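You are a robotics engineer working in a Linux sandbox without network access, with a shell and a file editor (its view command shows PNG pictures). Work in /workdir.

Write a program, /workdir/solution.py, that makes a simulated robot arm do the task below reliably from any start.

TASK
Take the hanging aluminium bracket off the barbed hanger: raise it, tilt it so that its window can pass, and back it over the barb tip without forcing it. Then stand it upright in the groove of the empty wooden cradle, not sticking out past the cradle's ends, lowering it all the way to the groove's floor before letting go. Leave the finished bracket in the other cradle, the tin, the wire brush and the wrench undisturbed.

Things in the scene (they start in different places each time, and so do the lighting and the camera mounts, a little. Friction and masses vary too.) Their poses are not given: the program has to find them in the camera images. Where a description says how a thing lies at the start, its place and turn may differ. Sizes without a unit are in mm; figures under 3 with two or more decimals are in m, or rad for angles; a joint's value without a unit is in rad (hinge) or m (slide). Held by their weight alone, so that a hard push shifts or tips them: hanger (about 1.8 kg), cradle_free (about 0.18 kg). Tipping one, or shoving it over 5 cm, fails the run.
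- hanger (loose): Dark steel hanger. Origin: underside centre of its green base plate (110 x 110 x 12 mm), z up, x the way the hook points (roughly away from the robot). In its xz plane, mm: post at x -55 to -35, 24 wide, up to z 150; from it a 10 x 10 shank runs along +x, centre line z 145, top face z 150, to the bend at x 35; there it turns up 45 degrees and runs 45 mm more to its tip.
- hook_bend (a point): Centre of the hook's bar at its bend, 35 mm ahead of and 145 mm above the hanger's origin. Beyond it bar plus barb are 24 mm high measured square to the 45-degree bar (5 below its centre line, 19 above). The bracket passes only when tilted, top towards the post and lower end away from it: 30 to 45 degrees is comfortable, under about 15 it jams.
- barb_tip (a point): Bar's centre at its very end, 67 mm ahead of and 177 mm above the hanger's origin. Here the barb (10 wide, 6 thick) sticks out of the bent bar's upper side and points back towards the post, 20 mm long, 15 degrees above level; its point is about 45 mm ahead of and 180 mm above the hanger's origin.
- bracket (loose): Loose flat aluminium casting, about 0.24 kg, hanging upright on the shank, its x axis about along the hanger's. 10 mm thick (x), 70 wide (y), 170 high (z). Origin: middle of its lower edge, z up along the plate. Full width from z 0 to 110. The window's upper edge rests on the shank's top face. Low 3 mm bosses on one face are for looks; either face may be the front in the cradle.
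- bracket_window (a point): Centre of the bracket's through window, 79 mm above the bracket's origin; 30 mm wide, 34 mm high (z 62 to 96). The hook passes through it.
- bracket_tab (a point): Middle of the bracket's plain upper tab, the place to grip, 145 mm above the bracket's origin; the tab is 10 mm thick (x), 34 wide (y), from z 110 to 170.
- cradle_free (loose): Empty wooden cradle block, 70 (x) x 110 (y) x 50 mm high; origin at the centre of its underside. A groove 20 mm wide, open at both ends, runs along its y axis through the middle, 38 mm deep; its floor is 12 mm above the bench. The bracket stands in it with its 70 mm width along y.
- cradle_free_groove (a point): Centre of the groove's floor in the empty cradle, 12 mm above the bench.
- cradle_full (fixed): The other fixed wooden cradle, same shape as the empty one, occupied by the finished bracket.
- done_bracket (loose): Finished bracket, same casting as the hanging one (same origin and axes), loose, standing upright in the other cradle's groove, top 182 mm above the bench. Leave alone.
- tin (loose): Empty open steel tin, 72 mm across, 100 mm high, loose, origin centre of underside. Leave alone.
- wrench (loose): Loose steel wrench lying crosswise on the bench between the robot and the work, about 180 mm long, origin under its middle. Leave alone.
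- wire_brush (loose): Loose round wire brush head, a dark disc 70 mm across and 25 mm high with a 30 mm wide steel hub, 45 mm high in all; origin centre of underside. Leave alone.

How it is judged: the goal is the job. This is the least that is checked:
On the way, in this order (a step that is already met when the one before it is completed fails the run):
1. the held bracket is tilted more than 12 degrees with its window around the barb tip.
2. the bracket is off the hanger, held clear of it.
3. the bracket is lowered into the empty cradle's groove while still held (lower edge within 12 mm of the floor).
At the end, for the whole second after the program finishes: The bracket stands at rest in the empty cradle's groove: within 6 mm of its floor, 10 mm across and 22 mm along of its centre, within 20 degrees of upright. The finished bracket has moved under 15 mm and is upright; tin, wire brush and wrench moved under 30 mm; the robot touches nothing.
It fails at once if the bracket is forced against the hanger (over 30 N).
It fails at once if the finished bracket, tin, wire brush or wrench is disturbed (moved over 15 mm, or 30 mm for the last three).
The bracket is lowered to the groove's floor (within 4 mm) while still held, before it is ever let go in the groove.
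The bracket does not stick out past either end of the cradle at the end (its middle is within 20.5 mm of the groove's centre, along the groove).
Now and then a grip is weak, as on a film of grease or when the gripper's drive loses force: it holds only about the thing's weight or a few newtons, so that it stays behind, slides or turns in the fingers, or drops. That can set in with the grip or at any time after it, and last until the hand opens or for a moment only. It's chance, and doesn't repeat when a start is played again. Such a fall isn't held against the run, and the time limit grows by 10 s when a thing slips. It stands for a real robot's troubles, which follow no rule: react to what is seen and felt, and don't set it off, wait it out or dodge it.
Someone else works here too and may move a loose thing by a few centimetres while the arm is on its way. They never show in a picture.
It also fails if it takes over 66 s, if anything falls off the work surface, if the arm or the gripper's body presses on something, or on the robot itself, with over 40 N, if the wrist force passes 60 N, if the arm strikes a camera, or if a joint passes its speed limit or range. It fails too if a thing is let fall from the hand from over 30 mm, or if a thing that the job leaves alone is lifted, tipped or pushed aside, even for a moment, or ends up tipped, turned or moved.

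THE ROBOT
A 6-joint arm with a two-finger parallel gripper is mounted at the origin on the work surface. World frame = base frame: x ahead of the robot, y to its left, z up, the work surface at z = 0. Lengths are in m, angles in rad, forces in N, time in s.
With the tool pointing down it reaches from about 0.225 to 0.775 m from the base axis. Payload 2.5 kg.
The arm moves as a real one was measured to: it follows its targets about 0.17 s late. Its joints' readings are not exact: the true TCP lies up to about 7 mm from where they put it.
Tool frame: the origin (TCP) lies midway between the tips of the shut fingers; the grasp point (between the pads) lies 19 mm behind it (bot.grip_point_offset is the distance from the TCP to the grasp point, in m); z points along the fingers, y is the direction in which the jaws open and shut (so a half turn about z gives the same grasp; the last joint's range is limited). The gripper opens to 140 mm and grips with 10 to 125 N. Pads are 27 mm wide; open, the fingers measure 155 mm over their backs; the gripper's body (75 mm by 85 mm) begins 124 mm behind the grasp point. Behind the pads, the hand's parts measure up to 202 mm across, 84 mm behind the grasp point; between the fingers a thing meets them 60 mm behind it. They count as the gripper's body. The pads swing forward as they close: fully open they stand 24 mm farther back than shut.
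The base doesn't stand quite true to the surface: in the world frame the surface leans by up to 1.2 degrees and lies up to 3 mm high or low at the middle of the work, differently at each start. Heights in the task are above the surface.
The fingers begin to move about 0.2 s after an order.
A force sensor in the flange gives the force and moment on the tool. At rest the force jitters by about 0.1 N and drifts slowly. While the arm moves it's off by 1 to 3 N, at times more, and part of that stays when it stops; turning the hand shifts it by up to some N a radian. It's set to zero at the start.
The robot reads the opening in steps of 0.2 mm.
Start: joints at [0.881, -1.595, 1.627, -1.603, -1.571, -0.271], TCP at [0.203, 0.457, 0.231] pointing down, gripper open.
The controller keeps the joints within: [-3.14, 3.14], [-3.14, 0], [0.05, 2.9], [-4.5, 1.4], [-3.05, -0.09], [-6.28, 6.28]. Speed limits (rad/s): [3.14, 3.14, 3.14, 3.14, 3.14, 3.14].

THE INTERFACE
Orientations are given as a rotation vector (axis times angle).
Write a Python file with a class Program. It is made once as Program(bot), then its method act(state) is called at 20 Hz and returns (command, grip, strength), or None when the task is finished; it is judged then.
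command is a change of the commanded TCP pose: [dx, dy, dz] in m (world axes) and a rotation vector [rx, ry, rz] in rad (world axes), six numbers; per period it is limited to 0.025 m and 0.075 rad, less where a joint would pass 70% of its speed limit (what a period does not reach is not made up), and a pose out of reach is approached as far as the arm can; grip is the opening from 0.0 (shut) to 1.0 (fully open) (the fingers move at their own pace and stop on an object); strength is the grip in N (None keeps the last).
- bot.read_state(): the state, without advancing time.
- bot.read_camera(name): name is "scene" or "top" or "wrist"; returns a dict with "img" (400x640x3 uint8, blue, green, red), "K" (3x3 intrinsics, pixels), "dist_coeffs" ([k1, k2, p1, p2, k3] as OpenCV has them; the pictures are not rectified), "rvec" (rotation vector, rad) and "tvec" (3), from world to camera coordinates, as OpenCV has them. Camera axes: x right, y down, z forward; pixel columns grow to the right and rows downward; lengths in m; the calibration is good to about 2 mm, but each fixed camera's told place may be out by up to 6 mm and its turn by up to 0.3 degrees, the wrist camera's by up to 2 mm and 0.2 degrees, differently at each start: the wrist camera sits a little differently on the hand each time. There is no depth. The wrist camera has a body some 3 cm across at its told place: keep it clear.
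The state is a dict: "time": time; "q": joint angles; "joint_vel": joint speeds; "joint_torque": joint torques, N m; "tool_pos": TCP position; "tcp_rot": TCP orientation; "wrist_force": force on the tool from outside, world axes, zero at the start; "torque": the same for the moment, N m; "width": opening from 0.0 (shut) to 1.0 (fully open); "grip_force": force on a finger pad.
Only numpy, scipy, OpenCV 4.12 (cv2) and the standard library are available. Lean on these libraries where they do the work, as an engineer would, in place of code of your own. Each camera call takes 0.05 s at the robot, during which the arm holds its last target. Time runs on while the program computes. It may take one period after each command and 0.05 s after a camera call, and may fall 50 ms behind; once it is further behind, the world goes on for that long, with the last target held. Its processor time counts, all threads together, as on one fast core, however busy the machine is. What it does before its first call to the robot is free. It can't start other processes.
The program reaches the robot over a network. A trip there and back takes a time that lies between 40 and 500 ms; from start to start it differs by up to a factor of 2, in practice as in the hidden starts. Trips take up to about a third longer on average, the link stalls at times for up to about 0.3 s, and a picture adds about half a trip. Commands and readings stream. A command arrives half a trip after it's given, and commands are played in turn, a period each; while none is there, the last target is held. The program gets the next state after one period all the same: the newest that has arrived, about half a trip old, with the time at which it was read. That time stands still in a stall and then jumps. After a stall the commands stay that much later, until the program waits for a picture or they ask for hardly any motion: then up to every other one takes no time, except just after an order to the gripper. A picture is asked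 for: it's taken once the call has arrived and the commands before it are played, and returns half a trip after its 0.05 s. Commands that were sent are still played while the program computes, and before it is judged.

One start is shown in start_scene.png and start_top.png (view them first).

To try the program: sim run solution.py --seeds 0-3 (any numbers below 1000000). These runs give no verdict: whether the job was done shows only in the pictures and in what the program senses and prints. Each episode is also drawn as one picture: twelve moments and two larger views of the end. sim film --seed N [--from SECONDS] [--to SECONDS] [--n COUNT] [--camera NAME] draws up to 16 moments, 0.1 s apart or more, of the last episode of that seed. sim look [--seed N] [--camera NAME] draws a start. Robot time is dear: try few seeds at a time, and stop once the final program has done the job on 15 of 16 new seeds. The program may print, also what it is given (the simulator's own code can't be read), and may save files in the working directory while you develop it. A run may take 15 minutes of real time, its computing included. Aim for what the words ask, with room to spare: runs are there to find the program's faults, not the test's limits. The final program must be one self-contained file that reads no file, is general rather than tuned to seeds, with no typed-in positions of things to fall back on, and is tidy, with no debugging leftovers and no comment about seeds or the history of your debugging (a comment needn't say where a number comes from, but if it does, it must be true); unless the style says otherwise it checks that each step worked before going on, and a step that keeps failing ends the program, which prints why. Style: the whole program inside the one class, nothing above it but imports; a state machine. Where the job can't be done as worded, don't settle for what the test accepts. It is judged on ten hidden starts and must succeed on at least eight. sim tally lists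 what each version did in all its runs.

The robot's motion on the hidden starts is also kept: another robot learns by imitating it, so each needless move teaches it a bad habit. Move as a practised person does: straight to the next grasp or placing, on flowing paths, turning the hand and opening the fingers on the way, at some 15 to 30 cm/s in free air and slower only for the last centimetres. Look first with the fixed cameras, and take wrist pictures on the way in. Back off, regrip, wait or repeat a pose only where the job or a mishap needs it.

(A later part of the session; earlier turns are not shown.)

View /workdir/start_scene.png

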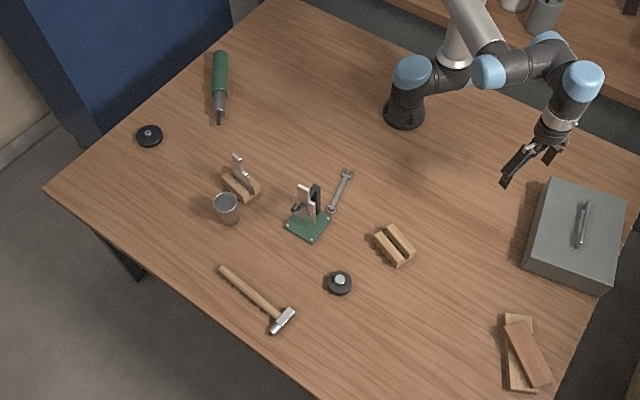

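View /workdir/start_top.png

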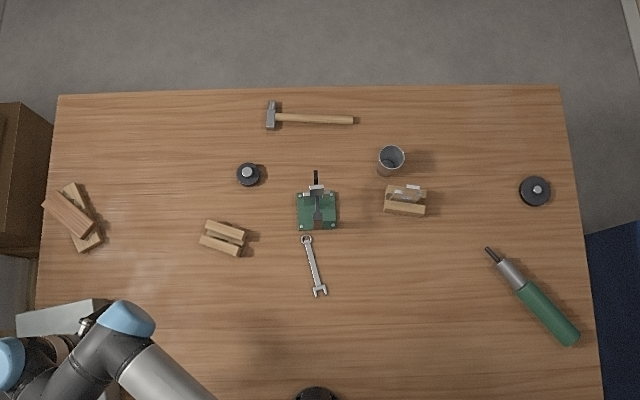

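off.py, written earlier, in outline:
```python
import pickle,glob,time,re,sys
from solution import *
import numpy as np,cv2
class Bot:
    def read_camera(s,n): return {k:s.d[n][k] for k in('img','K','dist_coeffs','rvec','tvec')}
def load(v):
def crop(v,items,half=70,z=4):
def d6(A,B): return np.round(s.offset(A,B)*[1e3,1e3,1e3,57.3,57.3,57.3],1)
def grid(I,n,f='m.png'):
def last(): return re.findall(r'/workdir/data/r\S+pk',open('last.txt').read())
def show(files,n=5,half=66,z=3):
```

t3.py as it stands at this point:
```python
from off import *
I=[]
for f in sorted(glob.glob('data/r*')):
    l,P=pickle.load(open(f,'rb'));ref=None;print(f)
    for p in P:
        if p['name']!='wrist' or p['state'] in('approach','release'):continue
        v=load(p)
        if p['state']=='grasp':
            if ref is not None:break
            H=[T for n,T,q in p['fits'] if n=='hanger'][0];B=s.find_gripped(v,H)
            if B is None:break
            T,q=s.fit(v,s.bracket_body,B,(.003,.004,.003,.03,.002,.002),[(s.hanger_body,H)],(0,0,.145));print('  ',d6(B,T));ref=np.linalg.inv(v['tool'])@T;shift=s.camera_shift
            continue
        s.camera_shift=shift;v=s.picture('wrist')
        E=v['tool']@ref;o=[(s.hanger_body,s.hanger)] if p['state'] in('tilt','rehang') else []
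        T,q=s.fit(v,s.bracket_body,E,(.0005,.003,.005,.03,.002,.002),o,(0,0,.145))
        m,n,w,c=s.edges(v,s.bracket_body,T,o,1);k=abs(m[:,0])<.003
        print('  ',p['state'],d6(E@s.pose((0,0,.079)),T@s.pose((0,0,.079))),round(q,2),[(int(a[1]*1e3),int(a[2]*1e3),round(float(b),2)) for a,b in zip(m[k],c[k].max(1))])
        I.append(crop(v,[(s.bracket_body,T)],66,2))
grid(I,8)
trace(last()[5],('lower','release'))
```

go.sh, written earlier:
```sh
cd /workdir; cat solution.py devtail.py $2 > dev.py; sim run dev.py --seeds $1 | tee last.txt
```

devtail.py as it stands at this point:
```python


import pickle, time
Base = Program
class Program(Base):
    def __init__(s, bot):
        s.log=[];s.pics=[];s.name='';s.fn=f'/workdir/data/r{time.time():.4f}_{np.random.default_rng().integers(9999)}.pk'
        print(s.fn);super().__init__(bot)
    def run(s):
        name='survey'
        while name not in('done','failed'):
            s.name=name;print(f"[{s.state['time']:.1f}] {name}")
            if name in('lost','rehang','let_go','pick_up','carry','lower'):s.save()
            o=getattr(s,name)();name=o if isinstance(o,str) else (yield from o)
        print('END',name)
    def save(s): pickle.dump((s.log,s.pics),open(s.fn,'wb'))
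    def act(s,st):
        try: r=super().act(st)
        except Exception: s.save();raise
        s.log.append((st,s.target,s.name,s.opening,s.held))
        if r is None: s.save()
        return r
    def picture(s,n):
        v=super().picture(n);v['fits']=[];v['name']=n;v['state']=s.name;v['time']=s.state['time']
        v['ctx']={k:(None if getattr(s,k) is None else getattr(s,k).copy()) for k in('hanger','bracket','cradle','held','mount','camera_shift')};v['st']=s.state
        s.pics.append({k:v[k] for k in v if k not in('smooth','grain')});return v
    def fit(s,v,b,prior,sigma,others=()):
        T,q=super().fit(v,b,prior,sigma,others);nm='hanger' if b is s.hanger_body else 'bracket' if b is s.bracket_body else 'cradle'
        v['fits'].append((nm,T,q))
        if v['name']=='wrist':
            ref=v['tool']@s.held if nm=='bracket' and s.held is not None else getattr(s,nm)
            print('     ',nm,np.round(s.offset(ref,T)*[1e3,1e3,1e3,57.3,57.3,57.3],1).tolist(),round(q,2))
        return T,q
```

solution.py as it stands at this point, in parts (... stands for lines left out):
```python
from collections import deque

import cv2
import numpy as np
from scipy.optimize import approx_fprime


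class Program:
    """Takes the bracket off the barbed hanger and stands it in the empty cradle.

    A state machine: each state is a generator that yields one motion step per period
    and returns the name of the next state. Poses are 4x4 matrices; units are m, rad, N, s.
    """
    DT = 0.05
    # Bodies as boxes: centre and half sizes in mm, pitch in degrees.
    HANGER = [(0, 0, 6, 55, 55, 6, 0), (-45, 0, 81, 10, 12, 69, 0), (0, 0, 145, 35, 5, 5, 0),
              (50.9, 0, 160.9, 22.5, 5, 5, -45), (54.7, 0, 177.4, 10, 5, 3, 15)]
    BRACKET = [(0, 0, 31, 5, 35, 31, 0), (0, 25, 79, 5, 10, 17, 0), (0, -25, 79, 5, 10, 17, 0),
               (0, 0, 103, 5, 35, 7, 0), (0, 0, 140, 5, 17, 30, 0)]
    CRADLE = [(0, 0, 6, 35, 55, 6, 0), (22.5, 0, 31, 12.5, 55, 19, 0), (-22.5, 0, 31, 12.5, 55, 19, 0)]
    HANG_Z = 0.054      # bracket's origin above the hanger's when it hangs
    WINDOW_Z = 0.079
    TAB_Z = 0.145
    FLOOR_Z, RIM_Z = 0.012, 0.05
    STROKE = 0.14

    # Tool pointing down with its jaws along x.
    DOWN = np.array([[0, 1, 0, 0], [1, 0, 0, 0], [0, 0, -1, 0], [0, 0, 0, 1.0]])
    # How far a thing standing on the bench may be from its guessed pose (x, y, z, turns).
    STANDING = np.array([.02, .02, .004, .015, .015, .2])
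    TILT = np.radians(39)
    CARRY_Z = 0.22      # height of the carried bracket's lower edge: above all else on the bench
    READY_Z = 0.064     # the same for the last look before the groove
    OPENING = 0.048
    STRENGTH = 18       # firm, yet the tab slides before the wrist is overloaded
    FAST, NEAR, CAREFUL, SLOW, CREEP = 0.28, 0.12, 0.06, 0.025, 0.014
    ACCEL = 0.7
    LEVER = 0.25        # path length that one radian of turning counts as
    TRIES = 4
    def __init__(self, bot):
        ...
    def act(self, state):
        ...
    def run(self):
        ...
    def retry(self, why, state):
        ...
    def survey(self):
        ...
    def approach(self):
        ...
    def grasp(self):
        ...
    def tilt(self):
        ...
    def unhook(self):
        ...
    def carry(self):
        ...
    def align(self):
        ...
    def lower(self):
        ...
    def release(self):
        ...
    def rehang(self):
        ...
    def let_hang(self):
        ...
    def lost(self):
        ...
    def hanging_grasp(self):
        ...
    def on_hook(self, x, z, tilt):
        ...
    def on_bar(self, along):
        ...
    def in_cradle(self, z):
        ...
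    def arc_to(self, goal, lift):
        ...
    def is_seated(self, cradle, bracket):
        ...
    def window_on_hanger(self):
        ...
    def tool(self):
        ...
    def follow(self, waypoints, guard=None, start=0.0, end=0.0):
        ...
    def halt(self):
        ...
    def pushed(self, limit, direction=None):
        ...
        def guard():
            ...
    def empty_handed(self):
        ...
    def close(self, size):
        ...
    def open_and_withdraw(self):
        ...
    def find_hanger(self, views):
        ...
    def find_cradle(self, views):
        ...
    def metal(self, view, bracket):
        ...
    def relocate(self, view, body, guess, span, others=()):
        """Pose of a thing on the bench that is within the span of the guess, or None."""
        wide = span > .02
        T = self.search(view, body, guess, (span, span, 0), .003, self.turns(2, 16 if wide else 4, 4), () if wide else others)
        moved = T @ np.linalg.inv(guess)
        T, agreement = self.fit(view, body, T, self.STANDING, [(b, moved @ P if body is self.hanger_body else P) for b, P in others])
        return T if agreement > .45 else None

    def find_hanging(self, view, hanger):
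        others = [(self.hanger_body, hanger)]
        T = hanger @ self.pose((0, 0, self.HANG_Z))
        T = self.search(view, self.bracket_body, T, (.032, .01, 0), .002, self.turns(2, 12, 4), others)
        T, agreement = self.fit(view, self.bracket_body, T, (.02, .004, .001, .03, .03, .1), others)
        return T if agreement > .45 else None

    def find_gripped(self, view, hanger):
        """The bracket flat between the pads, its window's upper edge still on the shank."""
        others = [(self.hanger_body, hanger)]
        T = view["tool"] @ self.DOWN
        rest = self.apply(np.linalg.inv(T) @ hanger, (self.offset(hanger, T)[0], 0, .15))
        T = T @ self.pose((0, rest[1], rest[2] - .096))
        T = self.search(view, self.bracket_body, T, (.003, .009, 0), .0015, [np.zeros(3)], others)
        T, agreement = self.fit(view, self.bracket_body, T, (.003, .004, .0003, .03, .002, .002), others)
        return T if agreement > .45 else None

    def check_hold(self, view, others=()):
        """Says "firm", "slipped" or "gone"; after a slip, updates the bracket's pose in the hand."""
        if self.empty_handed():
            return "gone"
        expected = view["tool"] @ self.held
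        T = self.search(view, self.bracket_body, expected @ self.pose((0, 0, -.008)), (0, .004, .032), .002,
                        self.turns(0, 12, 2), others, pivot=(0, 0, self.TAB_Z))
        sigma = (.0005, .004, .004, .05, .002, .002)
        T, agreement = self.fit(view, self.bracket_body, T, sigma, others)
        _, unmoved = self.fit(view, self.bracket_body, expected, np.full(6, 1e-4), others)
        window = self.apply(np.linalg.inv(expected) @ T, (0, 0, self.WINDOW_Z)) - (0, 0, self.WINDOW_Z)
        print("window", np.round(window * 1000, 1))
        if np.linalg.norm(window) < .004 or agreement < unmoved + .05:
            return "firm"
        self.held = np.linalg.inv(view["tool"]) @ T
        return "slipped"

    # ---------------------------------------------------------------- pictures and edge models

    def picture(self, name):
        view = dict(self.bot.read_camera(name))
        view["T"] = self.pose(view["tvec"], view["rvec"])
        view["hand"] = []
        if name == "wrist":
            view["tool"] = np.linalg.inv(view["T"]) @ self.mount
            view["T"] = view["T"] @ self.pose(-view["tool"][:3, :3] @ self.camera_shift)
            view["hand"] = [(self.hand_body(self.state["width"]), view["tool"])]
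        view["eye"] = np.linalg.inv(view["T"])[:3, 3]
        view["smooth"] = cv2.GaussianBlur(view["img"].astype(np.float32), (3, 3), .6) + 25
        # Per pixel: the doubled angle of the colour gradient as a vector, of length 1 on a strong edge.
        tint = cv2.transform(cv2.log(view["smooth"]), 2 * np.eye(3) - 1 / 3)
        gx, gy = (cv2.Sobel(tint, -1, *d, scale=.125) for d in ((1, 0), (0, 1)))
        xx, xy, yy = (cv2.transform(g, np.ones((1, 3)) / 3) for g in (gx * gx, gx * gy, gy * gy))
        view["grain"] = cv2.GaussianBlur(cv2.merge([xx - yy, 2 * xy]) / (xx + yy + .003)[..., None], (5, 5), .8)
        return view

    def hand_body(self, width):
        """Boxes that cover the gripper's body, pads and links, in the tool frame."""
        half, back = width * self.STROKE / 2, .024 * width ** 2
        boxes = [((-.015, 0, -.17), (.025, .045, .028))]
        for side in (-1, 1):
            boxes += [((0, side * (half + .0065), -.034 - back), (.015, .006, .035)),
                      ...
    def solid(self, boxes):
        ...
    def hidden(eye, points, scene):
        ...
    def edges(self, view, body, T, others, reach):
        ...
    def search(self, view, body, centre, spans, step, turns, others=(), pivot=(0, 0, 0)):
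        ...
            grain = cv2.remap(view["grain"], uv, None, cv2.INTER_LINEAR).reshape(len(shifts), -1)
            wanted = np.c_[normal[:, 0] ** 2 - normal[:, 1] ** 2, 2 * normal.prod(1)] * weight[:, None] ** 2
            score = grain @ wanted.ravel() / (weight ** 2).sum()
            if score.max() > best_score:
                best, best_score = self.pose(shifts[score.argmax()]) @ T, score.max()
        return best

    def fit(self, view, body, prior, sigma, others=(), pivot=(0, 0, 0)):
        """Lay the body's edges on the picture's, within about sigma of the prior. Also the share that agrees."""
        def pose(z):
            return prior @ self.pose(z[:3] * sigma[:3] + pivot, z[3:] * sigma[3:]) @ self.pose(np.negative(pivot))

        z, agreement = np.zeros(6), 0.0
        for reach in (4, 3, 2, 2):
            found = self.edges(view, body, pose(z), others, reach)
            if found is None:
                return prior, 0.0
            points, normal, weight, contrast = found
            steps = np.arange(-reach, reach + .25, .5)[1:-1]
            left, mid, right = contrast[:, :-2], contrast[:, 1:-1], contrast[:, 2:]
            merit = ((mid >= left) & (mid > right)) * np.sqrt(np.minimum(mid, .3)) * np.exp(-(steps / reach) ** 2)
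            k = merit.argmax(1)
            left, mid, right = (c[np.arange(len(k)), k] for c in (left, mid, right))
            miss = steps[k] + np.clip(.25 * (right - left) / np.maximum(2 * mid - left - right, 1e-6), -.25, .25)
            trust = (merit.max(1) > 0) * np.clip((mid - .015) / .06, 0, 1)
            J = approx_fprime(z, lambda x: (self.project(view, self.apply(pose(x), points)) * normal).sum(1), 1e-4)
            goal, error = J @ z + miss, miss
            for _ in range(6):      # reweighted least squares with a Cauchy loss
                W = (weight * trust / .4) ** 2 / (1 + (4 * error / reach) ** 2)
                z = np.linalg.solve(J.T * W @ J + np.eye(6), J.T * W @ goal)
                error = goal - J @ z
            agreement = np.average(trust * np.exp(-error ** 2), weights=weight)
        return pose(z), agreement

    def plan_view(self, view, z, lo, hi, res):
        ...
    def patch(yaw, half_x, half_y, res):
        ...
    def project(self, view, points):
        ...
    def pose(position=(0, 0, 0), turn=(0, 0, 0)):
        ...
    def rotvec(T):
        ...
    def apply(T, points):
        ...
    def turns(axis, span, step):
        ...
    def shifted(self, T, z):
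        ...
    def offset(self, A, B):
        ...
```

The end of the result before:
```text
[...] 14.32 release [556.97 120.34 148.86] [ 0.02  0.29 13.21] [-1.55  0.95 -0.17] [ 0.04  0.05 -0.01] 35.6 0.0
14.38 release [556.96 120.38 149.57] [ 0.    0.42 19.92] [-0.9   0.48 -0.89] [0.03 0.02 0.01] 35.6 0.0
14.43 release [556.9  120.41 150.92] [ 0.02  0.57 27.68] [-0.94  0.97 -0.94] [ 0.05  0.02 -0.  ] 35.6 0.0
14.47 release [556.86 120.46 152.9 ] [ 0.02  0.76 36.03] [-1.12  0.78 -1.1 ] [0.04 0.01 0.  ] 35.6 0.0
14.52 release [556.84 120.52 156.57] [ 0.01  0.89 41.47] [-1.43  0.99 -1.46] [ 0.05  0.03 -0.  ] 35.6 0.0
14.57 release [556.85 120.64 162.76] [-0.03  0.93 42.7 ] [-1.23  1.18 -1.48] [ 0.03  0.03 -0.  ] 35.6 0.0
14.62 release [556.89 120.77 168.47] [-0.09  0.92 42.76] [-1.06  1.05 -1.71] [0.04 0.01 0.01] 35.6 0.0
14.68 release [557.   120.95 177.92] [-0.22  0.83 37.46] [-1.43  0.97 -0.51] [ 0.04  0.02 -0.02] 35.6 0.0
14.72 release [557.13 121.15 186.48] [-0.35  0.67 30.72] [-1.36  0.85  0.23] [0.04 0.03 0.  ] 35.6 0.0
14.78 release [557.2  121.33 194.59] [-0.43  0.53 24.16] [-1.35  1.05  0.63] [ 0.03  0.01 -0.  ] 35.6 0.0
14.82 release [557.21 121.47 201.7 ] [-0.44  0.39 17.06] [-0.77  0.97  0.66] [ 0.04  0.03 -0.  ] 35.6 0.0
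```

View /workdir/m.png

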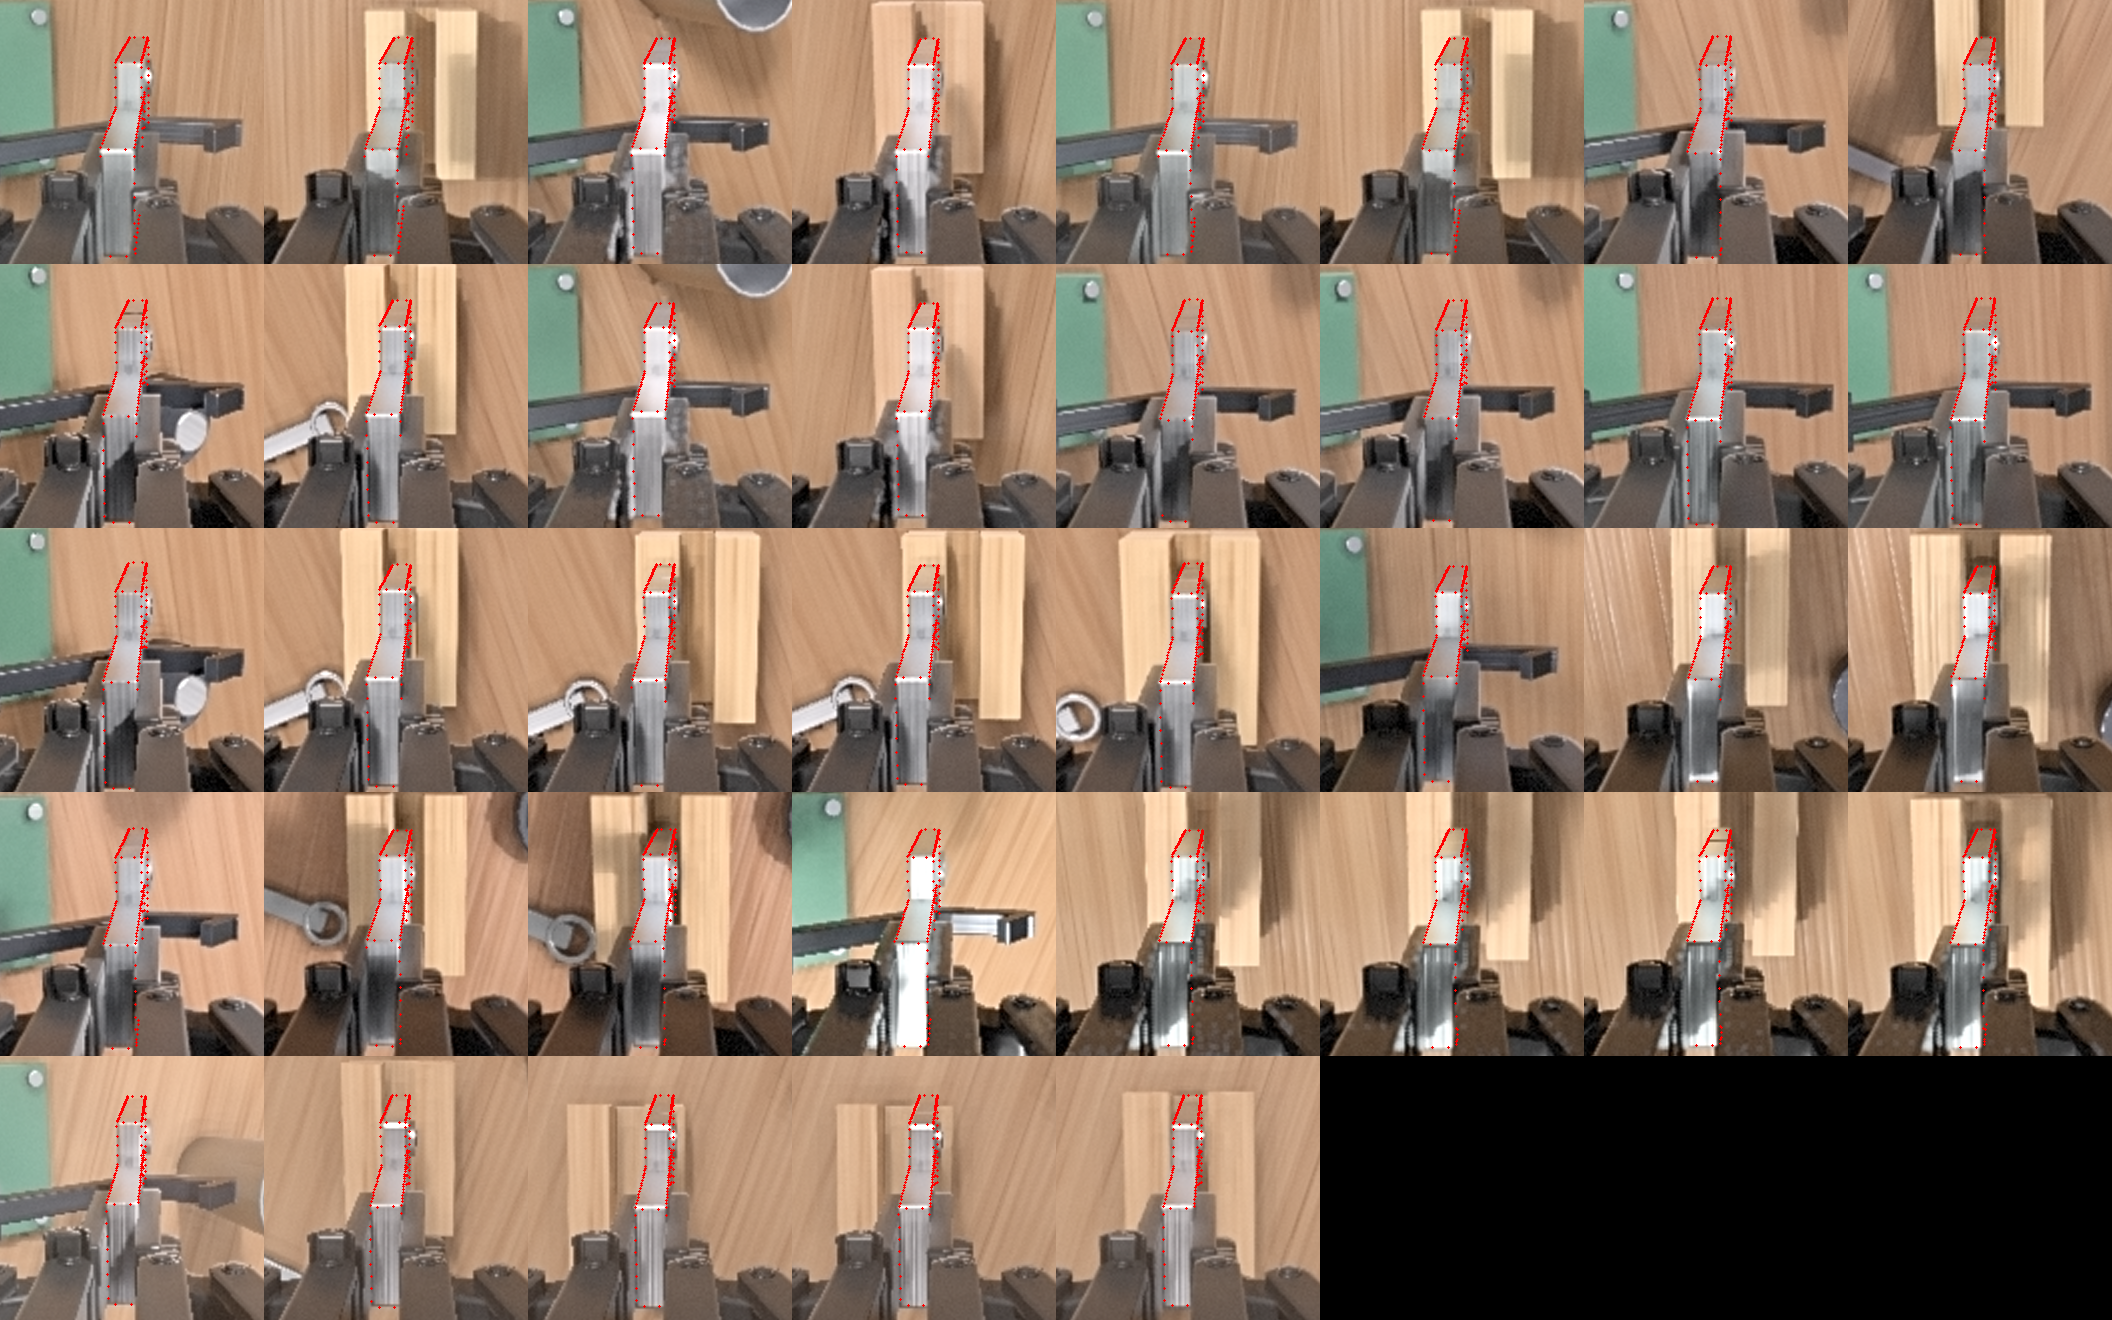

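```bash
cd /workdir; python3 - <<'E'
s=open('/workdir/solution.py').read()
def rep(a,b):
    global s
    assert s.count(a)==1,(a,s.count(a));s=s.replace(a,b)
a=s.index("    def find_hanging(");b=s.index("    # ---------------------------------------------------------------- pictures and")
s=s[:a]+'''    def find_hanging(self, view, hanger):
        """The bracket anywhere along the shank, perhaps skewed, perhaps rolled by hanging off centre."""
        others = [(self.hanger_body, hanger)]
        rest = (0, 0, self.SHANK_Z - self.HANG_Z)
        T = hanger @ self.pose((0, 0, self.HANG_Z))
        T = self.search(view, self.bracket_body, T, (.032, .004, 0), .002, self.turns(2, 12, 4), others, rest)
        T, agreement = self.fit(view, self.bracket_body, T, (.02, .004, .001, .03, .03, .1), others, rest)
        if agreement < .5 or self.corner_score(view, T[None])[0] < 2:
            rolls = [T @ self.pose(np.add(rest, (0, y, 0)), (a, 0, 0)) @ self.pose(np.negative(rest))
                     for y in np.arange(-.012, .0121, .001) for a in np.arange(-.45, .451, .015)]
            T = rolls[self.corner_score(view, np.array(rolls)).argmax()]
            T, agreement = self.fit(view, self.bracket_body, T, (.004, .002, .001, .02, .03, .1), others, rest)
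        return T if agreement > .4 else None

    def find_gripped(self, view, hanger):
        """The bracket as it hung, now pressed flat between the pads."""
        others = [(self.hanger_body, hanger)]
        jaws = view["tool"] @ self.DOWN
        hung = self.offset(jaws, hanger @ np.linalg.inv(self.hanger) @ self.bracket)
        T = jaws @ self.pose((0, *hung[1:3]), (hung[3], 0, 0))
        T = self.search(view, self.bracket_body, T, (.003, .003, 0), .0015, [np.zeros(3)], others)
        T, agreement = self.fit(view, self.bracket_body, T, (.003, .003, .0008, .02, .002, .002), others, (0, 0, self.TAB_Z))
        return T if agreement > .35 else None

    def corner_score(self, view, poses):
        """Seen end on, the bracket is told by its corners: how many of the four show at each pose."""
        corners = [(x, *c) for x in (-.002, .002) for c in ((.035, 0), (.035, .11), (.017, .17), (-.017, .17))]
        side = np.sign((view["eye"] - poses[0, :3, 3]) @ poses[0, :3, 1])
        world = (np.multiply(corners, (1, side, 1))) @ poses[:, :3, :3].transpose(0, 2, 1) + poses[:, None, :3, 3]
        across = -cv2.remap(view["grain"], self.project(view, world).astype(np.float32), None, cv2.INTER_LINEAR)[..., 0]
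        return np.maximum(across, 0).sum(1) / 2

    def check_hold(self, view, others=()):
        """Says "firm", "slipped" or "gone"; after a slip, updates the bracket's pose in the hand."""
        if self.empty_handed():
            return "gone"
        expected, pads = view["tool"] @ self.held, np.array([0, 0, self.TAB_Z])
        y, z, roll = (g.ravel() for g in np.meshgrid(np.arange(-8, 9) * .001, np.arange(-40, 31) * .001, np.arange(-15, 16) * .02))
        slips = np.tile(np.eye(4), (len(y), 1, 1))
        slips[:, :3, :3] = Rotation.from_euler("x", roll).as_matrix()
        slips[:, :3, 3] = np.c_[0 * y, y, z] + pads - slips[:, :3, :3] @ pads
        unlikely = 150 * abs(y) + 4 * abs(roll) + np.minimum(100 * abs(z), .35)
        score = self.corner_score(view, expected @ slips) - unlikely
        T = expected @ slips[score.argmax()]
        T, _ = self.fit(view, self.bracket_body, T, (.0005, .0005, .002, .01, .002, .002), others, pads)
        window = self.apply(np.linalg.inv(expected) @ T, (0, 0, self.WINDOW_Z)) - (0, 0, self.WINDOW_Z)
        self.dbg = (np.round(window * 1000, 1), score.max(), score[unlikely.argmin()])
        print("window", self.dbg)
        if np.linalg.norm(window) < .004:
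            return "firm"
        self.held = np.linalg.inv(view["tool"]) @ T
        return "slipped"

'''+s[b:]
rep("from scipy.optimize import approx_fprime\n","from scipy.optimize import approx_fprime\nfrom scipy.spatial.transform import Rotation\n")
rep("    WINDOW_Z = 0.079\n","    SHANK_Z = 0.15\n    WINDOW_Z = 0.079\n")
rep("    def fit(self, view, body, prior, sigma, others=(), pivot=(0, 0, 0)):","    def fit(self, view, body, prior, sigma, others=(), pivot=(0, 0, 0)):")
open('/workdir/solution.py','w').write(s)
s=open('/workdir/devtail.py').read()
s=s.replace("def fit(s,v,b,prior,sigma,others=()):","def fit(s,v,b,*a,**k):").replace("super().fit(v,b,prior,sigma,others)","super().fit(v,b,*a,**k)")
open('/workdir/devtail.py','w').write(s)
E
cat > t3.py <<'E'
from off import *
import solution,builtins
solution.print=lambda *a:0
I=[];rng=np.random.default_rng(0)
for f in sorted(glob.glob('data/r*')):
    l,P=pickle.load(open(f,'rb'));ref=None;print(f)
    for p in P:
        if p['name']!='wrist' or p['state'] in('release',):continue
        v=load(p)
        if p['state']=='approach':
            H=[T for n,T,q in p['fits'] if n=='hanger'][0];B=s.find_hanging(v,H);print('  hang',None if B is None else (d6(H@s.pose((0,0,.15)),B@s.pose((0,0,.096))),s.corner_score(v,B[None])))
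            if B is not None:I.append(crop(v,[(s.bracket_body,B)],66,2))
            B0=B;continue
        if p['state']=='grasp':
            if B0 is None:continue
            s.bracket=B0;H=[T for n,T,q in p['fits'] if n=='hanger'][0];B=s.find_gripped(v,H)
            if B is None:print('  no grip');continue
            I.append(crop(v,[(s.bracket_body,B)],66,2))
            ref=np.linalg.inv(v['tool'])@B;shift=s.camera_shift
            continue
        s.camera_shift=shift;v=s.picture('wrist')
        o=[(s.hanger_body,s.hanger)] if p['state'] in('tilt','rehang') else []
        s.held=ref;t=time.time();r=s.check_hold(v,o);t=time.time()-t;a=s.dbg;out=[]
        for dz,ro in((.007,0),(.015,0),(.03,.03),(.005,.15)):
            s.held=ref@s.pose((0,0,.145+dz),(ro,0,0))@s.pose((0,0,-.145));s.check_hold(v,o);out.append(d6(ref,s.held)[1:4].tolist())
        print('  ',p['state'],r,a[0],'%.1f %.1f %.3f'%(a[1],a[2],t),out)
grid(I,8)
E
OMP_NUM_THREADS=1 python3 t3.py
cat > drop.py <<'E'
Dev=Program
class Program(Dev):
    t0=None
    def act(s,st):
        r=super().act(st)
        if r is None:return r
        if s.name=='carry' and s.t0 is None:s.t0=st['time']+np.random.default_rng().uniform(.2,2.2);print('drop at',s.t0)
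        if s.t0 and s.t0<st['time']<s.t0+.4:return r[0],.0115/.14,r[2]
        return r
E
bash go.sh 10-11 drop.py | grep -v "^  *\(hanger\|bracket\|cradle\)"
```

View /workdir/m.png

```text
data/r1799214223.8287.pk
  hang (array([-6.7, -1.8, -0.4, -1.6,  0.4, -2.5]), array([1.56], dtype=float32))
seed 10: stopped at 7.12 s: the program stopped with an error, or used up its computing time (7.12 s, 0.29 s of it while the program computed)
  peaks (forces smoothed over 0.04 s; joint_speed as a share of its limit): {'wrist_N': 4.18, 'joint_speed': 0.38}
  printed:
    Traceback (most recent call last):
      File "/workdir/dev.py", line 676, in act
        r=super().act(st)
      File "/workdir/dev.py", line 656, in act
        try: r=super().act(st)
               ~~~~~~~~~~~^^^^
      File "/workdir/dev.py", line 66, in act
        goal = next(self.machine, None)
      File "/workdir/dev.py", line 652, in run
        o=getattr(s,name)();name=o if isinstance(o,str) else (yield from o)
                                                              ^^^^^^^^^^^^
      File "/workdir/dev.py", line 144, in tilt
        if self.check_hold(self.picture("wrist"), [(self.hanger_body, self.hanger)]) != "firm":
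           ~~~~~~~~~~~~~~~^^^^^^^^^^^^^^^^^^^^^^^^^^^^^^^^^^^^^^^^^^^^^^^^^^^^^^^^^^
      File "/workdir/dev.py", line 449, in check_hold
        score = self.corner_score(view, expected @ slips) - unlikely
                ~~~~~~~~~~~~~~~~~^^^^^^^^^^^^^^^^^^^^^^^^
      File "/workdir/dev.py", line 436, in corner_score
        across = -cv2.remap(view["grain"], self.project(view, world).astype(np.float32), None, cv2.INTER_LINEAR)[..., 0]
                  ~~~~~~~~~^^^^^^^^^^^^^^^^^^^^^^^^^^^^^^^^^^^^^^^^^^^^^^^^^^^^^^^^^^^^^^^^^^^^^^^^^^^^^^^^^^^^^
    cv2.error: OpenCV(4.12.0) /io/opencv/modules/imgproc/src/imgwarp.cpp:1713: error: (-215:Assertion failed) dst.cols < SHRT_MAX && dst.rows < SHRT_MAX && src.cols < SHRT_MAX && src.rows < SHRT_MAX in function 'remap'
    
    /workdir/data/r1799214609.1833_9357.pk
    [0.0] survey
    [0.0] approach
    [3.6] grasp
    [5.2] tilt
seed 11: stopped at 7.32 s: the program stopped with an error, or used up its computing time (7.32 s, 0.23 s of it while the program computed)
  peaks (forces smoothed over 0.04 s; joint_speed as a share of its limit): {'wrist_N': 3.28, 'joint_speed': 0.39}
  printed:
    Traceback (most recent call last):
      File "/workdir/dev.py", line 676, in act
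        r=super().act(st)
      File "/workdir/dev.py", line 656, in act
        try: r=super().act(st)
               ~~~~~~~~~~~^^^^
      File "/workdir/dev.py", line 66, in act
        goal = next(self.machine, None)
      File "/workdir/dev.py", line 652, in run
        o=getattr(s,name)();name=o if isinstance(o,str) else (yield from o)
                                                              ^^^^^^^^^^^^
      File "/workdir/dev.py", line 144, in tilt
        if self.check_hold(self.picture("wrist"), [(self.hanger_body, self.hanger)]) != "firm":
           ~~~~~~~~~~~~~~~^^^^^^^^^^^^^^^^^^^^^^^^^^^^^^^^^^^^^^^^^^^^^^^^^^^^^^^^^^
      File "/workdir/dev.py", line 449, in check_hold
        score = self.corner_score(view, expected @ slips) - unlikely
                ~~~~~~~~~~~~~~~~~^^^^^^^^^^^^^^^^^^^^^^^^
      File "/workdir/dev.py", line 436, in corner_score
        across = -cv2.remap(view["grain"], self.project(view, world).astype(np.float32), None, cv2.INTER_LINEAR)[..., 0]
                  ~~~~~~~~~^^^^^^^^^^^^^^^^^^^^^^^^^^^^^^^^^^^^^^^^^^^^^^^^^^^^^^^^^^^^^^^^^^^^^^^^^^^^^^^^^^^^^
    cv2.error: OpenCV(4.12.0) /io/opencv/modules/imgproc/src/imgwarp.cpp:1713: error: (-215:Assertion failed) dst.cols < SHRT_MAX && dst.rows < SHRT_MAX && src.cols < SHRT_MAX && src.rows < SHRT_MAX in function 'remap'
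    
    /workdir/data/r1799214609.1346_9553.pk
    [0.0] survey
    [0.0] approach
    [4.1] grasp
    [5.7] tilt
seed 10 drawn, picture: /workdir/pics/film_40_10.png
seed 11 drawn, picture: /workdir/pics/film_40_11.png
2 run
Traceback (most recent call last):
  File "/workdir/t3.py", line 23, in <module>
    s.held=ref;t=time.time();r=s.check_hold(v,o);t=time.time()-t;a=s.dbg;out=[]
                               ~~~~~~~~~~~~^^^^^
  File "/workdir/solution.py", line 449, in check_hold
    score = self.corner_score(view, expected @ slips) - unlikely
            ~~~~~~~~~~~~~~~~~^^^^^^^^^^^^^^^^^^^^^^^^
  File "/workdir/solution.py", line 436, in corner_score
    across = -cv2.remap(view["grain"], self.project(view, world).astype(np.float32), None, cv2.INTER_LINEAR)[..., 0]
              ~~~~~~~~~^^^^^^^^^^^^^^^^^^^^^^^^^^^^^^^^^^^^^^^^^^^^^^^^^^^^^^^^^^^^^^^^^^^^^^^^^^^^^^^^^^^^^
cv2.error: OpenCV(4.12.0) /io/opencv/modules/imgproc/src/imgwarp.cpp:1713: error: (-215:Assertion failed) dst.cols < SHRT_MAX && dst.rows < SHRT_MAX && src.cols < SHRT_MAX && src.rows < SHRT_MAX in function 'remap'
```

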